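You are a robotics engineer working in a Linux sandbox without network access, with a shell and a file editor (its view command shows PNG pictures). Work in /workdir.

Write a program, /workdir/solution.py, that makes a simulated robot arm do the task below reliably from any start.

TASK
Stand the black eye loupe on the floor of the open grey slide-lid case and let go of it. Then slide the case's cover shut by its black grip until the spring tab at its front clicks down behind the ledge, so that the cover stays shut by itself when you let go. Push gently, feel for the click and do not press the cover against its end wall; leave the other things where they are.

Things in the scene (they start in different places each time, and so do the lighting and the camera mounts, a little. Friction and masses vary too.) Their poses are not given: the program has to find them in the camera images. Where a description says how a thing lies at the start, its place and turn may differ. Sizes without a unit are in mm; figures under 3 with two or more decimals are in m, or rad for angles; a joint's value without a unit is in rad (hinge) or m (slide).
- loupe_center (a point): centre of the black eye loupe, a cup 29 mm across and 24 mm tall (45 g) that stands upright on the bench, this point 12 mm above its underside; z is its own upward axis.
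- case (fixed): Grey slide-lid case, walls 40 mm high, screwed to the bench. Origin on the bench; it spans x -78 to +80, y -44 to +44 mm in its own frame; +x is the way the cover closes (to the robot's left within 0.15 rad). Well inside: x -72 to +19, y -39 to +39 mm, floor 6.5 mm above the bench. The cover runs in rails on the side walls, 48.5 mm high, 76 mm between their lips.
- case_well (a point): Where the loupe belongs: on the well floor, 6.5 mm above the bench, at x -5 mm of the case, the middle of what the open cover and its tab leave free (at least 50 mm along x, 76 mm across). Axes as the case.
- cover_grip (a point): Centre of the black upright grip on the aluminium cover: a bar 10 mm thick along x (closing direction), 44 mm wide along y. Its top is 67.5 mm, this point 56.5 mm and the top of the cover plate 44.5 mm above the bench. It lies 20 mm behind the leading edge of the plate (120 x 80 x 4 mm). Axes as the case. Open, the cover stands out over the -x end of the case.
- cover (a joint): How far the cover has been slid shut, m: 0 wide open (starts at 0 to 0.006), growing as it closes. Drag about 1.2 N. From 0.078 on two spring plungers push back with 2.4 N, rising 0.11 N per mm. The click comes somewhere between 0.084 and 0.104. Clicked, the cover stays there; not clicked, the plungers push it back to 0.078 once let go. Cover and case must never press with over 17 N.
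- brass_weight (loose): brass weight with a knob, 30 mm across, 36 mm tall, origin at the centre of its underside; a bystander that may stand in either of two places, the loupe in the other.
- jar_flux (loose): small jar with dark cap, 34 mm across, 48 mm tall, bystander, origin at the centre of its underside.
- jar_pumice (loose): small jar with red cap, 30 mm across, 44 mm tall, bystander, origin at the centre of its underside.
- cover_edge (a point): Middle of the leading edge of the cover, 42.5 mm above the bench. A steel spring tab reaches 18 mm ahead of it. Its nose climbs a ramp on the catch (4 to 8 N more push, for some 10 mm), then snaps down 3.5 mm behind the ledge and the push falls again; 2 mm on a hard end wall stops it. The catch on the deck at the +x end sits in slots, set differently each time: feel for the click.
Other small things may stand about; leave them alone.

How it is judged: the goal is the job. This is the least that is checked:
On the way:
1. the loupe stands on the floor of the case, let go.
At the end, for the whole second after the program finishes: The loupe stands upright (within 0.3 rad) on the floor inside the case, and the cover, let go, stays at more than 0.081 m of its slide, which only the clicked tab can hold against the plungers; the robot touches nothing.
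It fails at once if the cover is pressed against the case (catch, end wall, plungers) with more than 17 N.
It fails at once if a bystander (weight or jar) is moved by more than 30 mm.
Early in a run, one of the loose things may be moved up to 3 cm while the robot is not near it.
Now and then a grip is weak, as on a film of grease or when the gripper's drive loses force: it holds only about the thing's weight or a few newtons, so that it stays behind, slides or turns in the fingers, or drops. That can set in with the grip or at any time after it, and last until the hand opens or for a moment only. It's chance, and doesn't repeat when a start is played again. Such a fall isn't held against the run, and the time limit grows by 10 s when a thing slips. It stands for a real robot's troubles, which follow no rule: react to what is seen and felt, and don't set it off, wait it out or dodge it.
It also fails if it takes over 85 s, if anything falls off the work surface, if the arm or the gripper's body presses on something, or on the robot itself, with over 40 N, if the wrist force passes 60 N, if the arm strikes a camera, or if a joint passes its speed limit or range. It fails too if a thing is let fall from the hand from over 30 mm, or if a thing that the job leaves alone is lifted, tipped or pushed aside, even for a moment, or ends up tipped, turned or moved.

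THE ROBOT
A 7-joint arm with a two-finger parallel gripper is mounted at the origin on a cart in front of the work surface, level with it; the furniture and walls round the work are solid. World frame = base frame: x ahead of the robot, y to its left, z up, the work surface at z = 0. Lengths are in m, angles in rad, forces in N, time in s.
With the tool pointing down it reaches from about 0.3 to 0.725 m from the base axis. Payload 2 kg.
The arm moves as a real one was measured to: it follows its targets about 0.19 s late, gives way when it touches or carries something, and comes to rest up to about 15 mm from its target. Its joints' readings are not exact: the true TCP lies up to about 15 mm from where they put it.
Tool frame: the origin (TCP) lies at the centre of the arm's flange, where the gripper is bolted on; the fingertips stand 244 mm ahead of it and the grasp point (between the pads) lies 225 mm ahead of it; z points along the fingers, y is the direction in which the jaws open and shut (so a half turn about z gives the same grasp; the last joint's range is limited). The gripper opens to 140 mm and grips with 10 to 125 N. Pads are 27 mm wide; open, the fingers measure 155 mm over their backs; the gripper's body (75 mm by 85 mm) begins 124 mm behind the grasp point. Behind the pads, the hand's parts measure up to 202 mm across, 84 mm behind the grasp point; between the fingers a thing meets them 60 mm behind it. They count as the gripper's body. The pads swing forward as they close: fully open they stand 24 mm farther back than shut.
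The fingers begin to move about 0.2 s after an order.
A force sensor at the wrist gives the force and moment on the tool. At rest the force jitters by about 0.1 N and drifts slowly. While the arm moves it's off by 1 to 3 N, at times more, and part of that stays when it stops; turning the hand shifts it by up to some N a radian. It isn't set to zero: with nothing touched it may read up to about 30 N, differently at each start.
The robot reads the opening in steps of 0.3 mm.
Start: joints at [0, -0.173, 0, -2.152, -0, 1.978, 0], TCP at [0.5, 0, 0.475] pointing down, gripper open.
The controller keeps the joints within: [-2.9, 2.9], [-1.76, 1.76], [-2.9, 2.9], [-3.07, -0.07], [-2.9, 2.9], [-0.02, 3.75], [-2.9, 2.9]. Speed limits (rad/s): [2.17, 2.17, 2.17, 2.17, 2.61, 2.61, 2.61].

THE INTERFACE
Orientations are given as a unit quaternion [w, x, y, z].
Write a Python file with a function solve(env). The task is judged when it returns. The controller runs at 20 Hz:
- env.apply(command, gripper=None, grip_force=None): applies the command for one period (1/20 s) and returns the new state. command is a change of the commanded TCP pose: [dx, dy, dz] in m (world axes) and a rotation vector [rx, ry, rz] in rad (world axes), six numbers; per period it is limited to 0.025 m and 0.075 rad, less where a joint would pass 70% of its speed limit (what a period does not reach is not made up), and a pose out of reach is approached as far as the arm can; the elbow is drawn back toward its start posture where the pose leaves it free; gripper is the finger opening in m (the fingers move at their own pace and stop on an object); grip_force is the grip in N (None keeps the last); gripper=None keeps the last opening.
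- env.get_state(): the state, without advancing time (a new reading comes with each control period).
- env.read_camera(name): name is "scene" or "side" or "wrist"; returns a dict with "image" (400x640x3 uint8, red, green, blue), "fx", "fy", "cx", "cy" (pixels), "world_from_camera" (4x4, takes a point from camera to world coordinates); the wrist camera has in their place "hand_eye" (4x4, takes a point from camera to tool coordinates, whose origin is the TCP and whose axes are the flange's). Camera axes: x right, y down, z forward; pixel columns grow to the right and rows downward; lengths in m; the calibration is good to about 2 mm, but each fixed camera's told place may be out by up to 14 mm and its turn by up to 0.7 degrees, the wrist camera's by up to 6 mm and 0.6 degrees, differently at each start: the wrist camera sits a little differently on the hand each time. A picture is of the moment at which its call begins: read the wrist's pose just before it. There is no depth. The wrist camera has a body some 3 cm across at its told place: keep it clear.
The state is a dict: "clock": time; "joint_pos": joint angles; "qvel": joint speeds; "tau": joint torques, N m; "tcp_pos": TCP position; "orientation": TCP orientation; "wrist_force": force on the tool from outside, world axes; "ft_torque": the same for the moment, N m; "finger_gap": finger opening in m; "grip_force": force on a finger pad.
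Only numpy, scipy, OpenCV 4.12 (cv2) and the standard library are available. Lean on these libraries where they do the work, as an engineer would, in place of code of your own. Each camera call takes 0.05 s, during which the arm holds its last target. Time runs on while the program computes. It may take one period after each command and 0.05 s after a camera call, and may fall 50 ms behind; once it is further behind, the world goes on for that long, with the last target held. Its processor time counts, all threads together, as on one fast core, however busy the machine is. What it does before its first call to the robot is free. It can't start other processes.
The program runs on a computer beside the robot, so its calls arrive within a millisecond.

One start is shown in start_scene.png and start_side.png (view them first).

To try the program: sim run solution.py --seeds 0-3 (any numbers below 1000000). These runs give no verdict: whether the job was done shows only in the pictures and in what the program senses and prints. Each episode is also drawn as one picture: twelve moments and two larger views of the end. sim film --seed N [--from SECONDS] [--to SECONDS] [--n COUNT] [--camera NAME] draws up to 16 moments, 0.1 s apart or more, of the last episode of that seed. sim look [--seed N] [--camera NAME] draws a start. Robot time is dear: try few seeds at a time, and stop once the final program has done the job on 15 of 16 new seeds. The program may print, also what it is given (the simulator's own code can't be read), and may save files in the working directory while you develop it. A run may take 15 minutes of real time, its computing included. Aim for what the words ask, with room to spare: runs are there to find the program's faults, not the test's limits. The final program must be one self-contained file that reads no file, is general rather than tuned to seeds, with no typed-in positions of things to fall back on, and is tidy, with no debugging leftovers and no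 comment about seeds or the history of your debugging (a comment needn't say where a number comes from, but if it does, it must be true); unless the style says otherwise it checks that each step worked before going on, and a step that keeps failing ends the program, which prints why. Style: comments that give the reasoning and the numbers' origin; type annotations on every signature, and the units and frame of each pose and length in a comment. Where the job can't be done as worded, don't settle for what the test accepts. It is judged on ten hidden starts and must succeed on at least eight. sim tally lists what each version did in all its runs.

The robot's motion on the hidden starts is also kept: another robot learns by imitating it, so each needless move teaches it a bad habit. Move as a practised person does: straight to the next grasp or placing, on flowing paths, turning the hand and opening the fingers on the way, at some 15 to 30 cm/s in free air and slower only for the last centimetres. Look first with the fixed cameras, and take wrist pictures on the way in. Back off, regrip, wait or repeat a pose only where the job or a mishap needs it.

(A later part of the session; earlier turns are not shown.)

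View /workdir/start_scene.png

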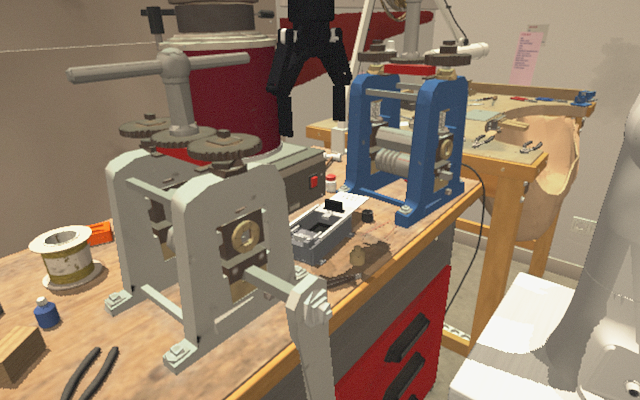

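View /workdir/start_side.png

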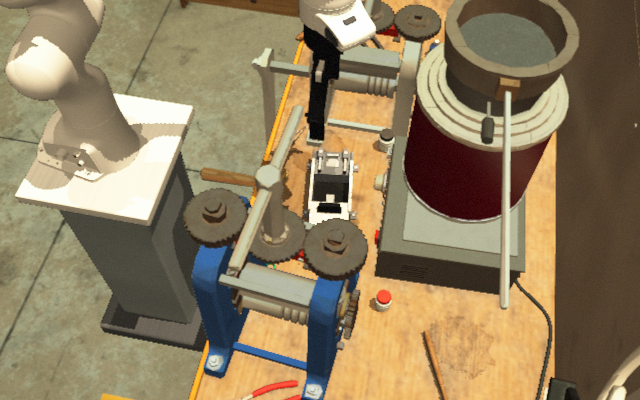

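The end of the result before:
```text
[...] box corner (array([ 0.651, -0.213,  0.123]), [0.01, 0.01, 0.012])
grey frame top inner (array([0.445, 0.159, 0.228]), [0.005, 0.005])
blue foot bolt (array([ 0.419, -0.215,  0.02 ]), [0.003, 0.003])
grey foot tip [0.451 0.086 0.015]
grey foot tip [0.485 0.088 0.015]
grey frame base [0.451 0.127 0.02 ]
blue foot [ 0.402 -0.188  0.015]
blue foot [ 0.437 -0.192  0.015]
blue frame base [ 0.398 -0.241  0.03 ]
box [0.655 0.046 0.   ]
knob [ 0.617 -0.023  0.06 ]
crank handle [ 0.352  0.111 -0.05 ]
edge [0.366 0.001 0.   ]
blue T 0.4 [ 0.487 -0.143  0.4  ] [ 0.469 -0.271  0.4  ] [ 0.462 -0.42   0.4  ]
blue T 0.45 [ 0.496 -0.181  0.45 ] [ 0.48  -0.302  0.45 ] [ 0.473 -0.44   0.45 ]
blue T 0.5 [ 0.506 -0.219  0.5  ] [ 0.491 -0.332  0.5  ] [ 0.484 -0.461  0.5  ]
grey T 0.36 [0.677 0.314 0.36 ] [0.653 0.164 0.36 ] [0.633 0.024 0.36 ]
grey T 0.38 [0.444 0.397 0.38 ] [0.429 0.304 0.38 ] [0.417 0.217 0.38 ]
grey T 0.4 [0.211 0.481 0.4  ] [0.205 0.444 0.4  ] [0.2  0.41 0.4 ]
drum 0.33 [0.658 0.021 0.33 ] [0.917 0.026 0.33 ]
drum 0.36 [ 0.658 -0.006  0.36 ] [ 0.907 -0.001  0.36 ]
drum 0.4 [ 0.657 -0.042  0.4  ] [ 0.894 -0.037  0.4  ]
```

```bash
cd /workdir; mkdir -p looks; for s in $(seq 10 57); do p=$(sim look --seed $s --camera wrist | awk '{print $2}'); mv $p looks/w$s.png; done
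python3 - <<'E'
import cv2,numpy as np
ims=[cv2.imread(f'looks/w{s}.png')[90:290,120:440] for s in range(10,58)]
cv2.imwrite('a.png',np.vstack([np.hstack(ims[i:i+6]) for i in range(0,48,6)]))
E
cat > probe1.py <<'E'
import numpy as np, pickle, os
from scipy.spatial.transform import Rotation as R
def solve(env):
    log=[];pics=[]
    s=env.get_state();p=s['tcp_pos'].copy();q=s['orientation'];r=R.from_quat([*q[1:],q[0]]);R0=R.from_euler('x',np.pi)
    def pic():
        s=env.get_state();pics.append((s,env.read_camera('wrist')))
    def go(P,yaw,T,g=None,hold=0,every=0):
        nonlocal p,r
        Rt=R.from_euler('z',yaw)*R0;rv=(Rt*r.inv()).as_rotvec();dp=np.array(P)-p;n=int(T*20);u0=0
        for i in range(1,n+hold+1):
            t=min(i/n,1);u=t*t*(3-2*t)
            s=env.apply(np.r_[dp*(u-u0),rv*(u-u0)],g);log.append((s,p+dp*u));u0=u
            if every and i%every==0: pic()
        p=np.array(P);r=Rt;pic()
    pic()
    go([.5,0,.475],0,.1,.06,hold=24,every=4)
    go([.47,.04,.36],np.pi/2,1.7,.06,hold=14,every=8)
    go([.46,.05,.30],np.pi/2,.6,.06,hold=14)
    go([.54,-.05,.34],np.pi/2,1.,.03,hold=14)
    go([.54,-.05,.335],np.pi/2,.3,.0,hold=14)
    go([.54,-.09,.335],np.pi/2,4,.0,hold=14)
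    go([.54,-.05,.335],np.pi/2,4,.0,hold=14)
    go([.54,-.06,.35],-np.pi/2,3.3,.05,hold=14,every=16)
    pickle.dump((log,pics,env.read_camera('scene'),env.read_camera('side')),open('data/p1.pkl','wb'))
E
sim run probe1.py --seeds 1
```

View /workdir/a.png

```text
seed 1: ran (23.8 s)
  peaks (forces smoothed over 0.04 s; joint_speed as a share of its limit): {'wrist_N': 1.21, 'joint_speed': 0.53}
seed 1 drawn, picture: /workdir/pics/film_9_1.png
1 run
```

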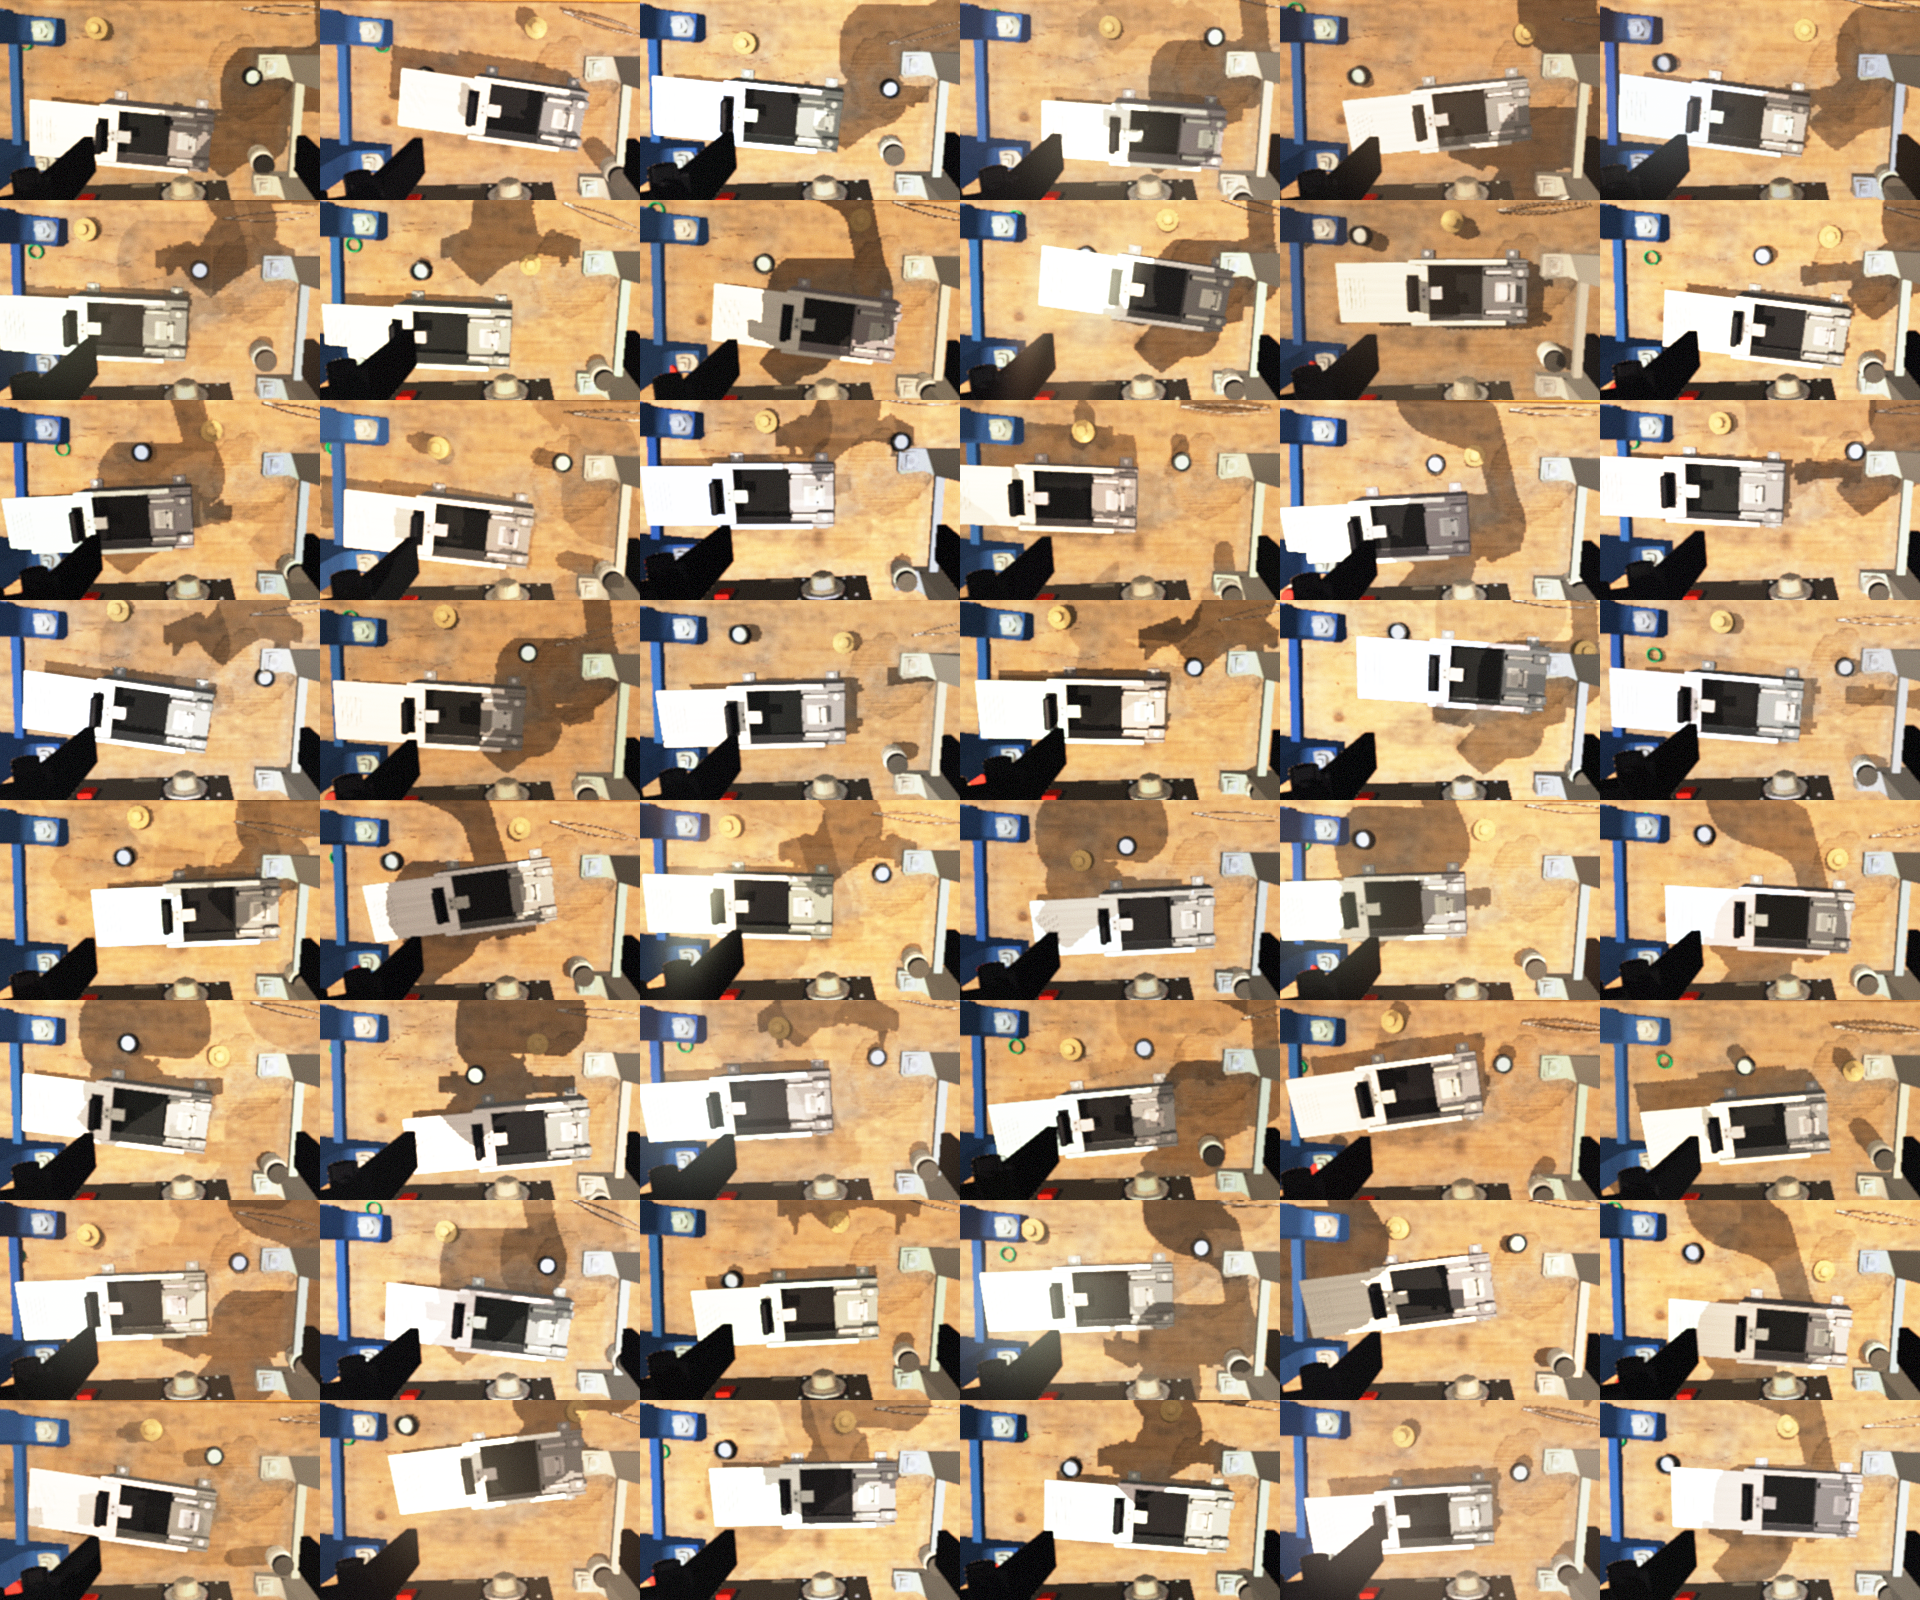

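```bash
cd /workdir; cat > v4.py <<'E'
import pickle,cv2,numpy as np
np.set_printoptions(precision=4,suppress=True,linewidth=200)
log,pics,sc,sd=pickle.load(open('data/p1.pkl','rb'))
from scipy.spatial.transform import Rotation as R
for i,(s,c) in enumerate(pics): print(i,round(s['clock'],2),s['tcp_pos'],s['finger_gap'])
sel=[0,3,7,9,11,14,15,16,17,20,22,25]
sel=[min(k,len(pics)-1) for k in sel]
ims=[pics[k][1]['image'][:,:,::-1] for k in sel]
cv2.imwrite('a.png',np.vstack([np.hstack(ims[i:i+3]) for i in range(0,12,3)]))
for s,p in log[::3]:
    q=s['orientation'];r=R.from_quat([*q[1:],q[0]])*R.from_euler('x',np.pi)
    print(f"{s['clock']:.2f}",p,(1e3*(s['tcp_pos']-p)).round(1),np.degrees(r.as_euler('xyz')).round(2),s['wrist_force'].round(2),round(s['finger_gap'],4))
E
python3 v4.py
```

View /workdir/a.png

```text
0 0.0 [0.5002 0.     0.4756] 0.139988
1 0.25 [ 0.5002 -0.      0.4756] 0.139988
2 0.5 [ 0.5002 -0.      0.4756] 0.080264
3 0.75 [0.5002 0.     0.4756] 0.060039999999999996
4 1.0 [0.5002 0.     0.4756] 0.060039999999999996
5 1.25 [ 0.5002 -0.      0.4756] 0.060039999999999996
6 1.5 [0.5002 0.     0.4756] 0.060039999999999996
7 1.65 [0.5002 0.     0.4756] 0.060039999999999996
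8 2.1 [0.4997 0.0004 0.4729] 0.060039999999999996
9 2.55 [0.4938 0.0121 0.444 ] 0.060039999999999996
10 3.0 [0.4834 0.0259 0.404 ] 0.060039999999999996
11 3.45 [0.4743 0.037  0.3715] 0.060039999999999996
12 3.9 [0.4716 0.04   0.3623] 0.060039999999999996
13 4.35 [0.4717 0.04   0.3623] 0.060039999999999996
14 4.4 [0.4717 0.04   0.3623] 0.060039999999999996
15 5.75 [0.4616 0.0472 0.2994] 0.060039999999999996
16 7.5 [ 0.5374 -0.0486  0.339 ] 0.030019999999999998
17 8.55 [ 0.5374 -0.0488  0.3348] 0.0
18 13.3 [ 0.5368 -0.0881  0.3348] 0.0
19 18.05 [ 0.5414 -0.0531  0.3348] 0.0
20 18.9 [ 0.5415 -0.0524  0.3348] 0.049928
21 19.75 [ 0.5416 -0.0555  0.3354] 0.049928
22 20.6 [ 0.5423 -0.0592  0.3401] 0.049928
23 21.45 [ 0.5421 -0.0612  0.3433] 0.049928
24 22.3 [ 0.5421 -0.0612  0.3435] 0.049928
25 22.35 [ 0.5421 -0.0612  0.3435] 0.049928
0.10 [0.5001 0.     0.4753] [ 0.1 -0.   0.3] [ 0.   -0.08 -0.  ] [  2.25 -13.37  -6.  ] 0.14
0.25 [0.5   0.    0.475] [ 0.2 -0.   0.6] [ 0.   -0.08 -0.  ] [  2.02 -13.33  -6.33] 0.14
0.45 [0.5   0.    0.475] [ 0.2 -0.   0.6] [ 0.   -0.08 -0.  ] [  2.08 -13.22  -5.98] 0.0926
0.65 [0.5   0.    0.475] [0.2 0.  0.6] [-0.   -0.08  0.  ] [  2.14 -13.18  -5.96] 0.06
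0.85 [0.5   0.    0.475] [0.2 0.  0.6] [ 0.   -0.08  0.  ] [  2.01 -13.19  -5.92] 0.06
1.00 [0.5   0.    0.475] [0.2 0.  0.6] [ 0.   -0.08  0.  ] [  2.04 -13.22  -5.79] 0.06
1.20 [0.5   0.    0.475] [0.2 0.  0.6] [-0.   -0.08  0.  ] [  1.92 -13.13  -6.07] 0.06
1.40 [0.5   0.    0.475] [ 0.2 -0.   0.6] [-0.   -0.08 -0.  ] [  1.98 -13.26  -5.82] 0.06
1.60 [0.5   0.    0.475] [ 0.2 -0.   0.6] [-0.   -0.08 -0.  ] [  1.88 -13.3   -6.06] 0.06
1.80 [0.4997 0.0004 0.4739] [ 0.5 -0.4  1.8] [-0.   -0.08  0.  ] [  2.06 -13.3   -5.77] 0.06
1.95 [0.4982 0.0023 0.4683] [ 2.  -2.3  7.2] [-0.   -0.06  0.48] [  2.75 -12.83  -5.97] 0.06
2.10 [0.4958 0.0056 0.4589] [ 3.9 -5.2 14. ] [0.02 0.25 3.81] [  2.37 -13.05  -5.88] 0.06
2.30 [0.4926 0.0099 0.4467] [ 5.1 -5.8 16.3] [ 0.11  0.6  11.14] [  3.61 -12.4   -5.66] 0.06
2.45 [0.4889 0.0148 0.4326] [ 6.8 -6.2 20.3] [ 0.18  0.55 19.21] [  2.64 -13.84  -5.44] 0.06
2.65 [0.485  0.02   0.4175] [ 6.4 -4.4 16.7] [ 0.35  0.47 33.03] [  3.38 -11.46  -5.22] 0.06
2.80 [0.4811 0.0252 0.4024] [ 7.1 -5.5 19.2] [ 0.51  0.46 41.92] [  2.66 -12.22  -4.45] 0.06
2.95 [0.4774 0.0301 0.3883] [ 7.3 -5.9 20.4] [ 0.55  0.25 52.72] [  1.24 -12.16  -5.48] 0.06
3.15 [0.4742 0.0344 0.3761] [ 5.4 -3.9 14.2] [ 0.69  0.12 66.08] [  3.2  -10.71  -5.73] 0.06
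3.30 [0.4718 0.0377 0.3667] [ 5.1 -3.7 13.7] [ 0.72  0.01 74.07] [  2.65 -10.31  -6.68] 0.06
3.45 [0.4703 0.0396 0.3611] [ 4.  -2.6 10.3] [ 0.71 -0.09 81.42] [  2.54 -10.16  -5.25] 0.06
3.65 [0.47 0.04 0.36] [ 2.  -0.4  3.6] [ 0.81 -0.13 87.15] [  2.62 -10.27  -7.41] 0.06
3.80 [0.47 0.04 0.36] [ 1.6 -0.1  2.3] [ 0.83 -0.15 88.61] [  2.84 -10.06  -6.55] 0.06
4.00 [0.47 0.04 0.36] [ 1.7 -0.   2.3] [ 0.81 -0.16 89.07] [ 2.45 -9.85 -6.25] 0.06
4.15 [0.47 0.04 0.36] [ 1.7 -0.   2.3] [ 0.8  -0.16 89.14] [  2.62 -10.    -6.3 ] 0.06
4.30 [0.47 0.04 0.36] [ 1.7 -0.   2.3] [ 0.8  -0.16 89.17] [ 2.28 -9.89 -6.29] 0.06
4.55 [0.4693 0.0407 0.3556] [ 2.4 -0.8  6.8] [ 0.8  -0.16 89.18] [ 2.47 -9.87 -6.24] 0.06
4.70 [0.4662 0.0438 0.3374] [ 5.  -3.8 22.9] [ 0.6  -0.18 89.18] [  3.01 -10.81  -5.76] 0.06
4.85 [0.4626 0.0474 0.3156] [ 6.3 -6.8 32.3] [ 0.27 -0.18 89.28] [  3.58 -10.36  -4.67] 0.06
5.00 [0.4602 0.0498 0.3012] [ 4.8 -6.4 24.8] [ 0.27 -0.1  89.66] [  1.62 -11.16  -5.18] 0.06
5.15 [0.46 0.05 0.3 ] [ 1.8 -3.8  6.5] [ 0.63 -0.   90.04] [  2.57 -10.44  -6.42] 0.06
5.30 [0.46 0.05 0.3 ] [ 1.5 -2.9 -0.5] [ 0.93  0.05 90.15] [  2.6  -10.29  -6.45] 0.06
5.45 [0.46 0.05 0.3 ] [ 1.6 -2.9 -0.6] [ 0.89  0.05 90.15] [  2.61 -10.2   -6.  ] 0.06
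5.60 [0.46 0.05 0.3 ] [ 1.6 -2.9 -0.6] [ 0.87  0.04 90.15] [  2.45 -10.07  -5.84] 0.06
5.75 [0.46 0.05 0.3 ] [ 1.6 -2.8 -0.6] [ 0.87  0.04 90.15] [ 2.65 -9.93 -5.88] 0.06
5.95 [0.4649 0.0439 0.3024] [-3.3  3.3 -3. ] [ 0.87  0.04 90.16] [  2.32 -10.1   -5.95] 0.06
6.10 [0.4773 0.0284 0.3086] [-14.6  17.8  -8.2] [ 0.7   0.03 90.03] [ 1.85 -9.07 -6.32] 0.0376
6.25 [0.494  0.0075 0.317 ] [-24.1  28.9 -10. ] [-0.25 -0.09 89.66] [ 1.94 -8.13 -5.15] 0.03
6.40 [ 0.5118 -0.0148  0.3259] [-28.1  30.7  -9.3] [-1.16 -0.12 89.47] [ 2.42 -8.28 -5.16] 0.03
6.55 [ 0.5275 -0.0344  0.3337] [-27.1  26.3  -7.1] [-1.37  0.01 89.37] [ 2.29 -8.85 -4.92] 0.03
6.70 [ 0.5378 -0.0472  0.3389] [-21.2  17.7  -3.7] [-1.41  0.22 89.35] [  0.96 -13.26  -4.87] 0.03
6.85 [ 0.54 -0.05  0.34] [-10.8   5.9   0.2] [-1.37  0.42 89.39] [  2.98 -10.26  -6.54] 0.03
7.00 [ 0.54 -0.05  0.34] [-4.4  0.5  0.8] [-1.27  0.53 89.43] [  3.13 -10.73  -5.68] 0.03
7.15 [ 0.54 -0.05  0.34] [-2.8  0.3 -0.5] [-1.14  0.55 89.47] [  2.61 -10.05  -5.82] 0.03
7.30 [ 0.54 -0.05  0.34] [-2.7  0.8 -1. ] [-1.09  0.55 89.51] [  2.34 -10.74  -6.22] 0.03
7.45 [ 0.54 -0.05  0.34] [-2.6  1.3 -1. ] [-1.09  0.54 89.57] [  2.56 -10.45  -5.71] 0.03
7.65 [ 0.54   -0.05    0.3387] [-2.6  1.3  0.3] [-1.09  0.51 89.57] [  2.41 -10.54  -5.88] 0.03
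7.80 [ 0.54   -0.05    0.3354] [-2.6  1.2  3.4] [-1.06  0.5  89.56] [  2.13 -10.53  -5.03] 0.0202
7.95 [ 0.54  -0.05   0.335] [-2.6  1.2  1.9] [-0.87  0.48 89.56] [  3.05 -10.46  -5.55] 0.0
8.10 [ 0.54  -0.05   0.335] [-2.6  1.2  0.2] [-0.69  0.46 89.57] [  2.44 -10.34  -5.6 ] 0.0
8.25 [ 0.54  -0.05   0.335] [-2.6  1.2 -0.2] [-0.65  0.44 89.57] [  2.66 -10.36  -5.69] 0.0
8.40 [ 0.54  -0.05   0.335] [-2.6  1.2 -0.2] [-0.65  0.42 89.57] [  2.91 -10.31  -5.53] 0.0
8.55 [ 0.54  -0.05   0.335] [-2.6  1.2 -0.2] [-0.65  0.41 89.57] [  2.72 -10.14  -5.49] 0.0
8.75 [ 0.54   -0.0502  0.335 ] [-2.6  1.4 -0.2] [-0.65  0.39 89.56] [  2.77 -10.31  -5.57] 0.0
8.90 [ 0.54   -0.0506  0.335 ] [-2.6  1.8 -0.2] [-0.65  0.38 89.55] [  2.62 -10.23  -5.47] 0.0
9.05 [ 0.54   -0.0514  0.335 ] [-2.7  2.2 -0.2] [-0.65  0.36 89.52] [  2.78 -10.27  -5.81] 0.0
9.20 [ 0.54   -0.0524  0.335 ] [-2.7  2.5 -0.2] [-0.65  0.35 89.47] [  2.79 -10.25  -5.48] 0.0
9.35 [ 0.54   -0.0537  0.335 ] [-2.8  2.8 -0.2] [-0.65  0.35 89.44] [  2.43 -10.38  -5.64] 0.0
9.50 [ 0.54   -0.0552  0.335 ] [-2.9  3.1 -0.2] [-0.65  0.34 89.44] [  2.66 -10.21  -6.12] 0.0
9.65 [ 0.54   -0.0568  0.335 ] [-3.1  3.3 -0.2] [-0.65  0.34 89.43] [  2.77 -10.4   -5.74] 0.0
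9.80 [ 0.54   -0.0586  0.335 ] [-3.2  3.5 -0.2] [-0.66  0.34 89.43] [  2.27 -10.45  -5.12] 0.0
9.95 [ 0.54   -0.0606  0.335 ] [-3.3  3.7 -0.1] [-0.67  0.34 89.42] [  2.19 -10.27  -6.22] 0.0
10.10 [ 0.54   -0.0627  0.335 ] [-3.4  3.8  0. ] [-0.69  0.34 89.42] [  2.89 -10.25  -6.11] 0.0
10.25 [ 0.54   -0.0648  0.335 ] [-3.4  3.9  0.1] [-0.7   0.34 89.42] [  2.86 -10.44  -5.8 ] 0.0
10.40 [ 0.54  -0.067  0.335] [-3.4  4.   0.1] [-0.7   0.34 89.42] [  2.94 -10.22  -6.07] 0.0
10.55 [ 0.54   -0.0693  0.335 ] [-3.4  4.1  0. ] [-0.71  0.35 89.42] [  2.82 -10.36  -6.16] 0.0
10.70 [ 0.54   -0.0715  0.335 ] [-3.4  4.1  0. ] [-0.72  0.35 89.42] [  2.63 -10.35  -5.73] 0.0
10.85 [ 0.54   -0.0737  0.335 ] [-3.4  4.1  0. ] [-0.73  0.36 89.42] [ 2.47 -9.69 -5.63] 0.0
11.00 [ 0.54   -0.0759  0.335 ] [-3.4  4.1  0. ] [-0.73  0.36 89.42] [  2.78 -10.64  -5.95] 0.0
11.15 [ 0.54  -0.078  0.335] [-3.4  4.  -0. ] [-0.74  0.37 89.42] [  2.89 -10.22  -6.54] 0.0
11.30 [ 0.54   -0.0801  0.335 ] [-3.4  4.  -0. ] [-0.75  0.37 89.42] [  2.37 -10.18  -6.16] 0.0
11.45 [ 0.54  -0.082  0.335] [-3.4  3.8 -0. ] [-0.76  0.38 89.42] [  2.85 -10.62  -6.15] 0.0
11.60 [ 0.54   -0.0837  0.335 ] [-3.4  3.7 -0. ] [-0.77  0.38 89.42] [  2.42 -10.14  -6.06] 0.0
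11.75 [ 0.54   -0.0853  0.335 ] [-3.3  3.5 -0.1] [-0.78  0.39 89.42] [  2.86 -10.36  -6.14] 0.0
11.90 [ 0.54   -0.0868  0.335 ] [-3.3  3.3 -0.1] [-0.79  0.39 89.42] [  2.56 -10.24  -5.75] 0.0
12.05 [ 0.54   -0.0879  0.335 ] [-3.3  3.1 -0.1] [-0.79  0.39 89.42] [  2.84 -10.67  -6.05] 0.0
12.20 [ 0.54   -0.0889  0.335 ] [-3.3  2.8 -0.1] [-0.8   0.39 89.42] [  2.69 -10.18  -6.11] 0.0
12.35 [ 0.54   -0.0896  0.335 ] [-3.3  2.5 -0.1] [-0.81  0.38 89.42] [  2.86 -10.63  -5.92] 0.0
12.50 [ 0.54   -0.0899  0.335 ] [-3.2  2.2 -0.1] [-0.81  0.38 89.42] [  2.45 -10.23  -5.56] 0.0
12.65 [ 0.54  -0.09   0.335] [-3.2  1.9 -0.1] [-0.81  0.37 89.42] [  2.56 -10.12  -5.35] 0.0
12.80 [ 0.54  -0.09   0.335] [-3.2  1.8 -0.1] [-0.82  0.37 89.42] [  2.55 -10.16  -5.46] 0.0
12.95 [ 0.54  -0.09   0.335] [-3.2  1.8 -0.2] [-0.82  0.36 89.43] [  2.36 -10.04  -5.18] 0.0
13.10 [ 0.54  -0.09   0.335] [-3.2  1.9 -0.2] [-0.82  0.35 89.43] [  2.54 -10.32  -5.53] 0.0
13.25 [ 0.54  -0.09   0.335] [-3.2  1.9 -0.2] [-0.82  0.34 89.43] [  2.49 -10.21  -5.5 ] 0.0
13.45 [ 0.54   -0.0899  0.335 ] [-3.2  1.8 -0.2] [-0.82  0.33 89.43] [  2.51 -10.48  -5.55] 0.0
13.60 [ 0.54   -0.0896  0.335 ] [-3.2  1.4 -0.2] [-0.82  0.33 89.43] [  2.49 -10.3   -5.48] 0.0
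13.75 [ 0.54   -0.0889  0.335 ] [-3.1  1.  -0.2] [-0.82  0.32 89.46] [  2.68 -10.27  -5.54] 0.0
13.90 [ 0.54   -0.0879  0.335 ] [-3.   0.6 -0.2] [-0.82  0.31 89.52] [  2.62 -10.03  -5.93] 0.0
14.05 [ 0.54   -0.0868  0.335 ] [-2.9  0.2 -0.2] [-0.82  0.3  89.6 ] [  2.71 -10.28  -5.72] 0.0
14.20 [ 0.54   -0.0853  0.335 ] [-2.7 -0.2 -0.2] [-0.83  0.29 89.71] [  2.87 -10.07  -5.5 ] 0.0
14.35 [ 0.54   -0.0837  0.335 ] [-2.6 -0.6 -0.2] [-0.83  0.28 89.83] [  2.49 -10.35  -5.84] 0.0
14.50 [ 0.54  -0.082  0.335] [-2.4 -1.2 -0.2] [-0.83  0.26 89.96] [ 2.12 -9.69 -6.66] 0.0
14.65 [ 0.54   -0.0801  0.335 ] [-2.2 -1.7 -0.2] [-0.83  0.25 90.11] [  2.58 -10.39  -5.94] 0.0
14.80 [ 0.54  -0.078  0.335] [-1.9 -2.3 -0.2] [-0.83  0.23 90.26] [  2.7  -10.22  -6.1 ] 0.0
14.95 [ 0.54   -0.0759  0.335 ] [-1.7 -2.9 -0.2] [-0.84  0.21 90.43] [  2.16 -10.32  -6.15] 0.0
15.10 [ 0.54   -0.0737  0.335 ] [-1.5 -3.5 -0.2] [-0.84  0.2  90.6 ] [  2.35 -11.04  -5.78] 0.0
15.25 [ 0.54   -0.0715  0.335 ] [-1.2 -4.  -0.2] [-0.84  0.18 90.75] [  2.46 -10.28  -6.44] 0.0
15.40 [ 0.54   -0.0693  0.335 ] [-1.  -4.5 -0.2] [-0.84  0.16 90.8 ] [  2.91 -10.37  -5.95] 0.0
15.55 [ 0.54  -0.067  0.335] [-0.8 -4.9 -0.2] [-0.85  0.13 90.8 ] [  2.4  -10.38  -6.15] 0.0
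15.70 [ 0.54   -0.0648  0.335 ] [-0.5 -5.3 -0.2] [-0.85  0.11 90.78] [  2.24 -10.88  -6.52] 0.0
15.85 [ 0.54   -0.0627  0.335 ] [-0.3 -5.6 -0.2] [-0.85  0.09 90.76] [  2.24 -10.22  -5.93] 0.0
16.00 [ 0.54   -0.0606  0.335 ] [-0.  -5.7 -0.2] [-0.86  0.07 90.76] [  2.32 -10.83  -6.02] 0.0
16.15 [ 0.54   -0.0586  0.335 ] [ 0.2 -5.5 -0.2] [-0.86  0.06 90.76] [  2.39 -10.43  -5.9 ] 0.0
16.30 [ 0.54   -0.0568  0.335 ] [ 0.5 -5.3 -0.2] [-0.86  0.05 90.75] [ 2.36 -9.83 -5.99] 0.0
16.45 [ 0.54   -0.0552  0.335 ] [ 0.7 -5.2 -0.2] [-0.86  0.04 90.75] [  2.55 -10.29  -6.  ] 0.0
16.60 [ 0.54   -0.0537  0.335 ] [ 0.8 -5.  -0.2] [-0.86  0.04 90.75] [  2.38 -10.25  -6.06] 0.0
16.75 [ 0.54   -0.0524  0.335 ] [ 1.  -4.8 -0.2] [-0.86  0.03 90.75] [  1.99 -10.1   -5.46] 0.0
16.90 [ 0.54   -0.0514  0.335 ] [ 1.1 -4.5 -0.2] [-0.86  0.03 90.74] [  2.68 -10.33  -5.98] 0.0
17.05 [ 0.54   -0.0506  0.335 ] [ 1.2 -4.3 -0.2] [-0.86  0.03 90.74] [  2.42 -10.36  -5.82] 0.0
17.20 [ 0.54   -0.0502  0.335 ] [ 1.3 -3.9 -0.2] [-0.86  0.02 90.74] [  2.42 -10.1   -6.06] 0.0
17.35 [ 0.54  -0.05   0.335] [ 1.4 -3.6 -0.2] [-0.86  0.02 90.74] [  2.43 -10.21  -6.31] 0.0
17.50 [ 0.54  -0.05   0.335] [ 1.4 -3.3 -0.2] [-0.86  0.02 90.74] [  2.58 -10.13  -6.01] 0.0
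17.65 [ 0.54  -0.05   0.335] [ 1.4 -3.2 -0.2] [-0.86  0.02 90.75] [  2.39 -10.26  -5.96] 0.0
17.80 [ 0.54  -0.05   0.335] [ 1.4 -3.2 -0.2] [-0.86  0.02 90.75] [  2.26 -10.13  -6.01] 0.0
17.95 [ 0.54  -0.05   0.335] [ 1.4 -3.1 -0.2] [-0.86  0.02 90.75] [  2.45 -10.02  -5.85] 0.0
18.15 [ 0.54  -0.05   0.335] [ 1.4 -3.  -0.2] [-0.86  0.02 90.76] [  2.48 -10.15  -6.05] 0.0
18.30 [ 0.54   -0.0501  0.3352] [ 1.4 -2.9 -0.3] [-0.86  0.02 90.56] [  2.61 -10.04  -5.91] 0.0
18.45 [ 0.54   -0.0503  0.3355] [ 1.4 -2.6 -0.7] [-0.86 -0.   89.12] [  1.9  -10.06  -5.75] 0.0348
18.60 [ 0.54   -0.0506  0.3359] [ 1.5 -2.1 -1.1] [-0.86 -0.05 85.94] [  2.23 -10.38  -6.03] 0.0499
18.75 [ 0.54   -0.051   0.3365] [ 1.5 -1.3 -1.7] [-0.85 -0.12 81.02] [  2.69 -10.94  -5.09] 0.0499
18.90 [ 0.54   -0.0515  0.3372] [ 1.5 -1.  -2.4] [-0.84 -0.19 74.49] [  2.86 -11.58  -5.13] 0.0499
19.10 [ 0.54  -0.052  0.338] [ 1.4 -0.9 -3.2] [-0.81 -0.28 65.35] [  2.92 -10.81  -6.39] 0.0499
19.25 [ 0.54   -0.0526  0.3389] [ 1.4 -0.9 -4.1] [-0.78 -0.36 57.07] [  4.1  -11.82  -5.34] 0.0499
19.40 [ 0.54   -0.0532  0.3398] [ 1.3 -0.9 -5. ] [-0.73 -0.45 47.15] [  3.78 -13.08  -6.31] 0.0499
19.55 [ 0.54   -0.0539  0.3408] [ 1.3 -0.8 -6. ] [-0.67 -0.56 36.25] [  2.9  -12.41  -6.65] 0.0499
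19.70 [ 0.54   -0.0545  0.3418] [ 1.5 -0.8 -6.6] [-0.61 -0.69 24.7 ] [  1.47 -13.82  -5.23] 0.0499
19.90 [ 0.54   -0.0552  0.3428] [ 1.9 -0.9 -6.7] [-0.47 -0.8   9.96] [  2.24 -12.52  -6.1 ] 0.0499
20.05 [ 0.54   -0.0559  0.3439] [ 2.1 -0.9 -7.1] [-0.35 -0.86 -0.17] [  1.19 -12.97  -6.21] 0.0499
20.20 [ 0.54   -0.0566  0.3449] [ 2.3 -1.  -7.3] [ -0.21  -0.9  -11.79] [  1.54 -11.87  -5.07] 0.0499
20.35 [ 0.54   -0.0572  0.3458] [ 2.3 -1.  -7.3] [ -0.06  -0.92 -23.59] [  1.82 -13.6   -6.22] 0.0499
20.50 [ 0.54   -0.0578  0.3467] [ 2.3 -1.  -7.2] [  0.1   -0.92 -35.09] [  1.32 -13.19  -6.44] 0.0499
20.70 [ 0.54   -0.0584  0.3475] [ 2.2 -1.2 -6.9] [  0.29  -0.87 -49.35] [  1.35 -13.59  -5.08] 0.0499
20.85 [ 0.54   -0.0588  0.3483] [ 2.2 -1.1 -7. ] [  0.39  -0.82 -57.12] [ -0.15 -14.02  -6.45] 0.0499
21.00 [ 0.54   -0.0593  0.3489] [ 2.2 -1.3 -7.1] [  0.48  -0.76 -65.49] [ -0.01 -12.5   -6.05] 0.0499
21.15 [ 0.54   -0.0596  0.3494] [ 2.1 -1.3 -7. ] [  0.56  -0.68 -73.16] [ -0.1  -13.02  -7.34] 0.0499
21.30 [ 0.54   -0.0598  0.3498] [ 2.1 -1.3 -6.9] [  0.63  -0.61 -79.56] [ -0.11 -12.84  -5.94] 0.0499
21.45 [ 0.54 -0.06  0.35] [ 2.1 -1.2 -6.7] [  0.67  -0.55 -84.36] [ -0.49 -13.3   -5.68] 0.0499
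21.65 [ 0.54 -0.06  0.35] [ 2.1 -1.2 -6.5] [  0.69  -0.51 -87.78] [ -0.49 -12.55  -5.9 ] 0.0499
21.80 [ 0.54 -0.06  0.35] [ 2.1 -1.2 -6.5] [  0.7   -0.5  -88.63] [ -0.5  -12.57  -5.71] 0.0499
21.95 [ 0.54 -0.06  0.35] [ 2.1 -1.2 -6.5] [  0.7   -0.5  -88.86] [ -0.58 -12.65  -6.08] 0.0499
22.10 [ 0.54 -0.06  0.35] [ 2.1 -1.2 -6.5] [  0.7   -0.49 -88.93] [ -0.63 -12.62  -5.98] 0.0499
22.25 [ 0.54 -0.06  0.35] [ 2.1 -1.2 -6.5] [  0.7   -0.49 -88.95] [ -0.58 -12.58  -6.08] 0.0499
```

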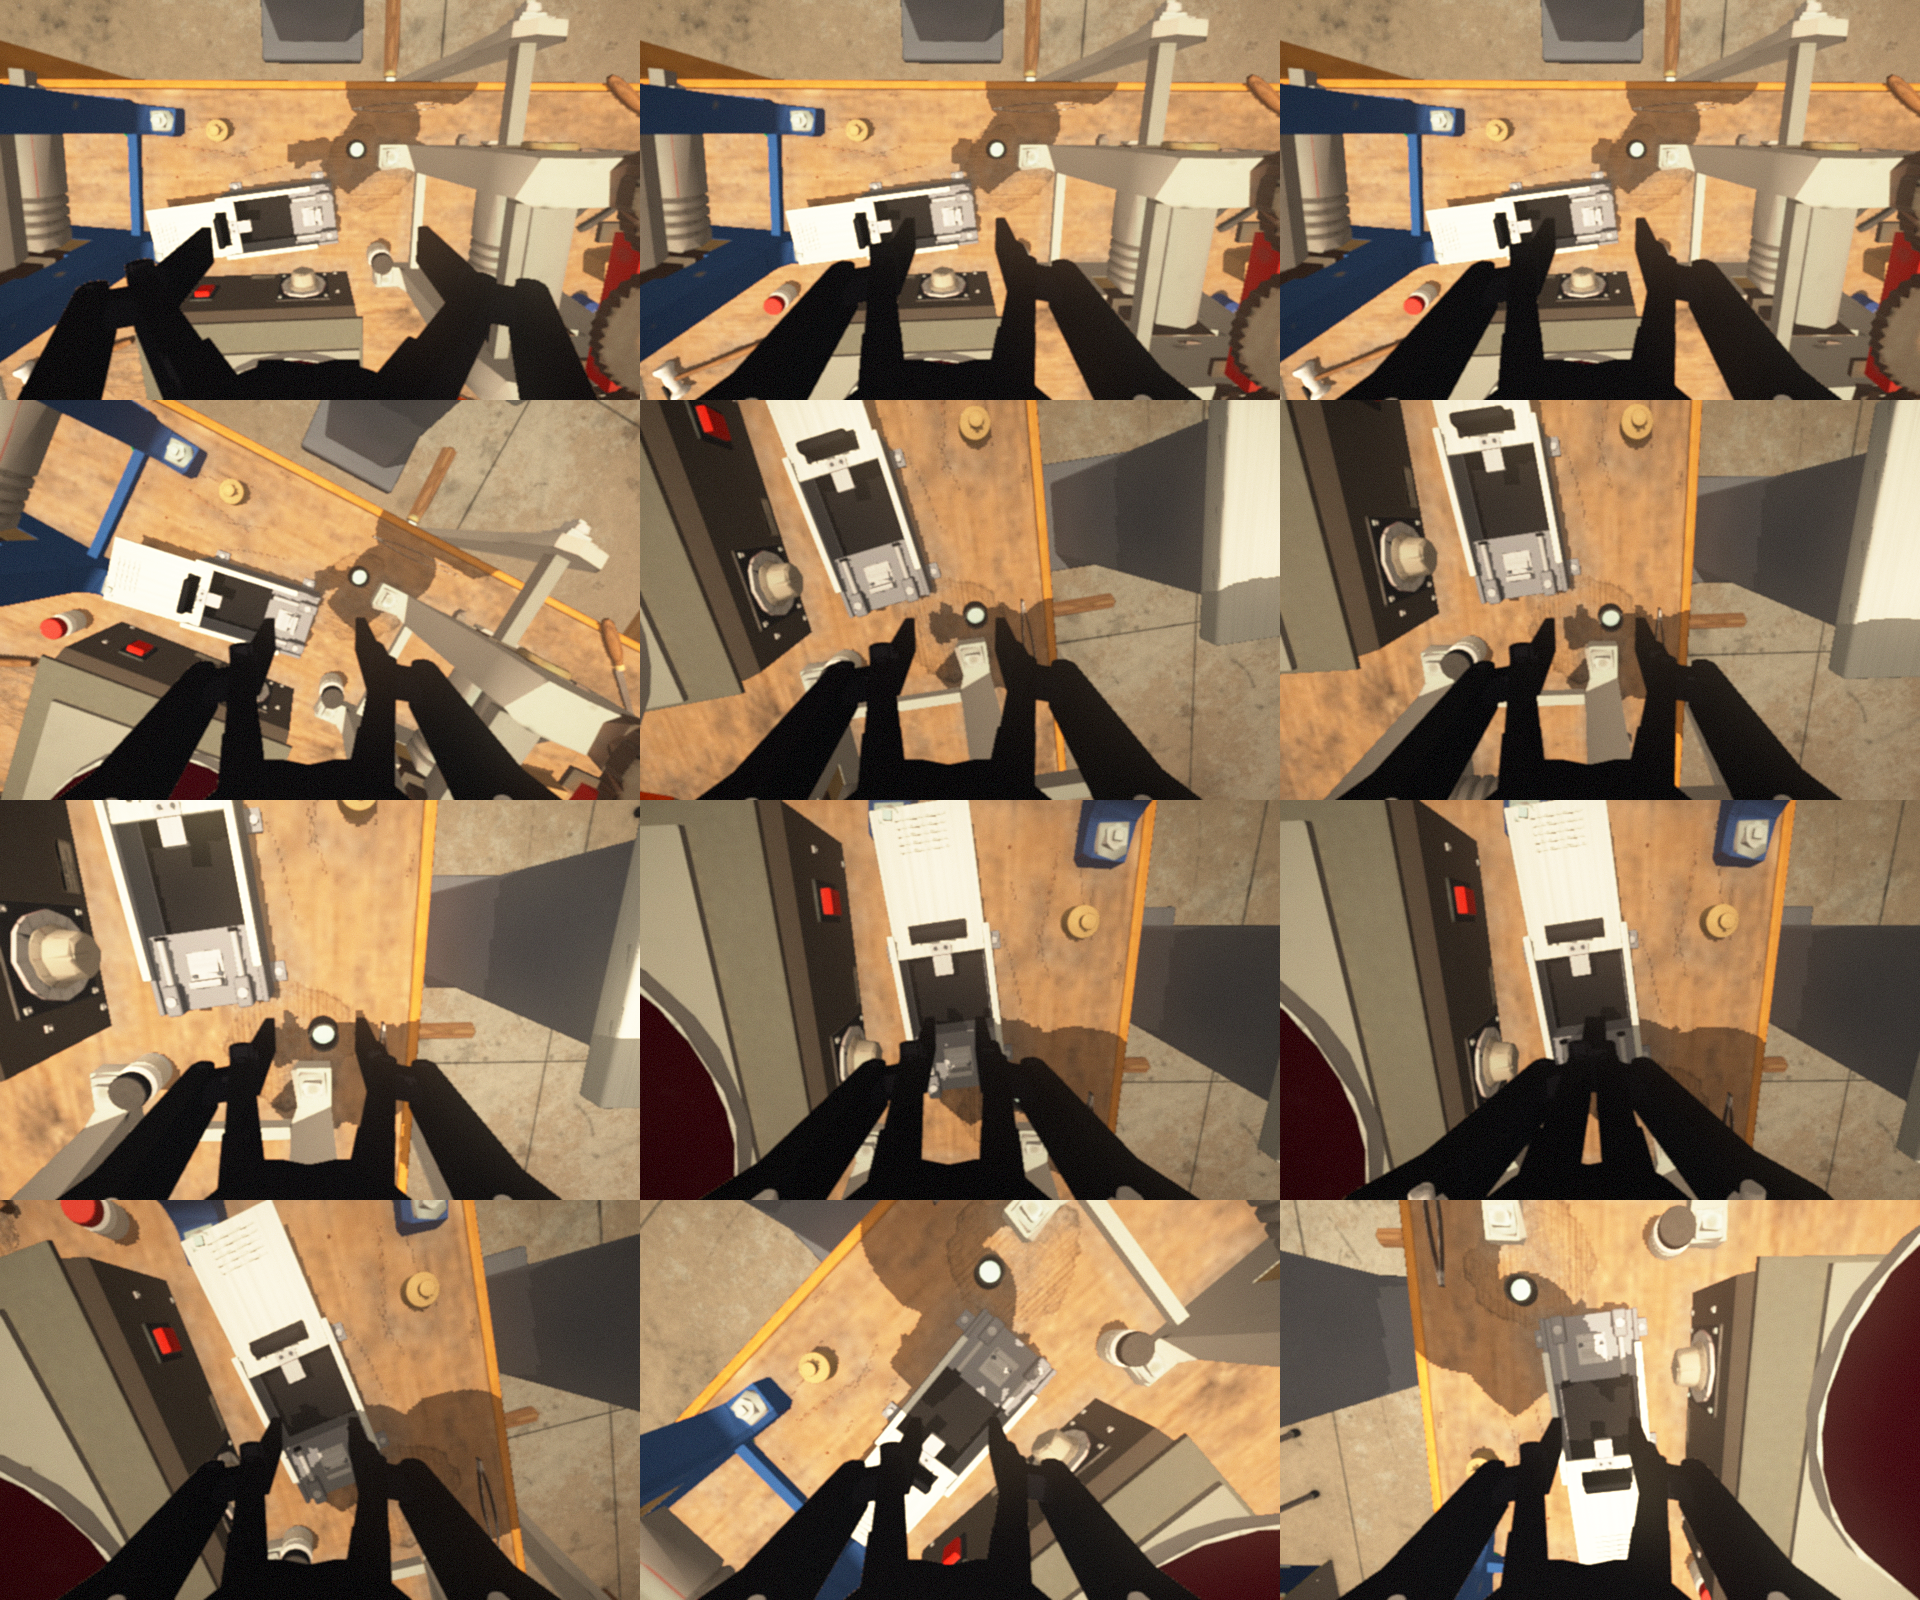

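```bash
cd /workdir; cat > v5.py <<'E'
import pickle,cv2,numpy as np
log,pics,sc,sd=pickle.load(open('data/p1.pkl','rb'))
def crop(k,x,y,w,h,f):
    im=pics[k][1]['image'][y:y+h,x:x+w,::-1]
    im=(255*(im/255.)**0.7).astype(np.uint8)
    return cv2.resize(im,None,fx=f,fy=f,interpolation=cv2.INTER_CUBIC)
cv2.imwrite('a.png',np.vstack([np.hstack([crop(15,90,0,200,230,4),crop(16,210,40,200,230,4)]),np.hstack([crop(15,240,190,160,90,5),crop(25,210,60,160,90,5)])]))
E
python3 v5.py
```

View /workdir/a.png

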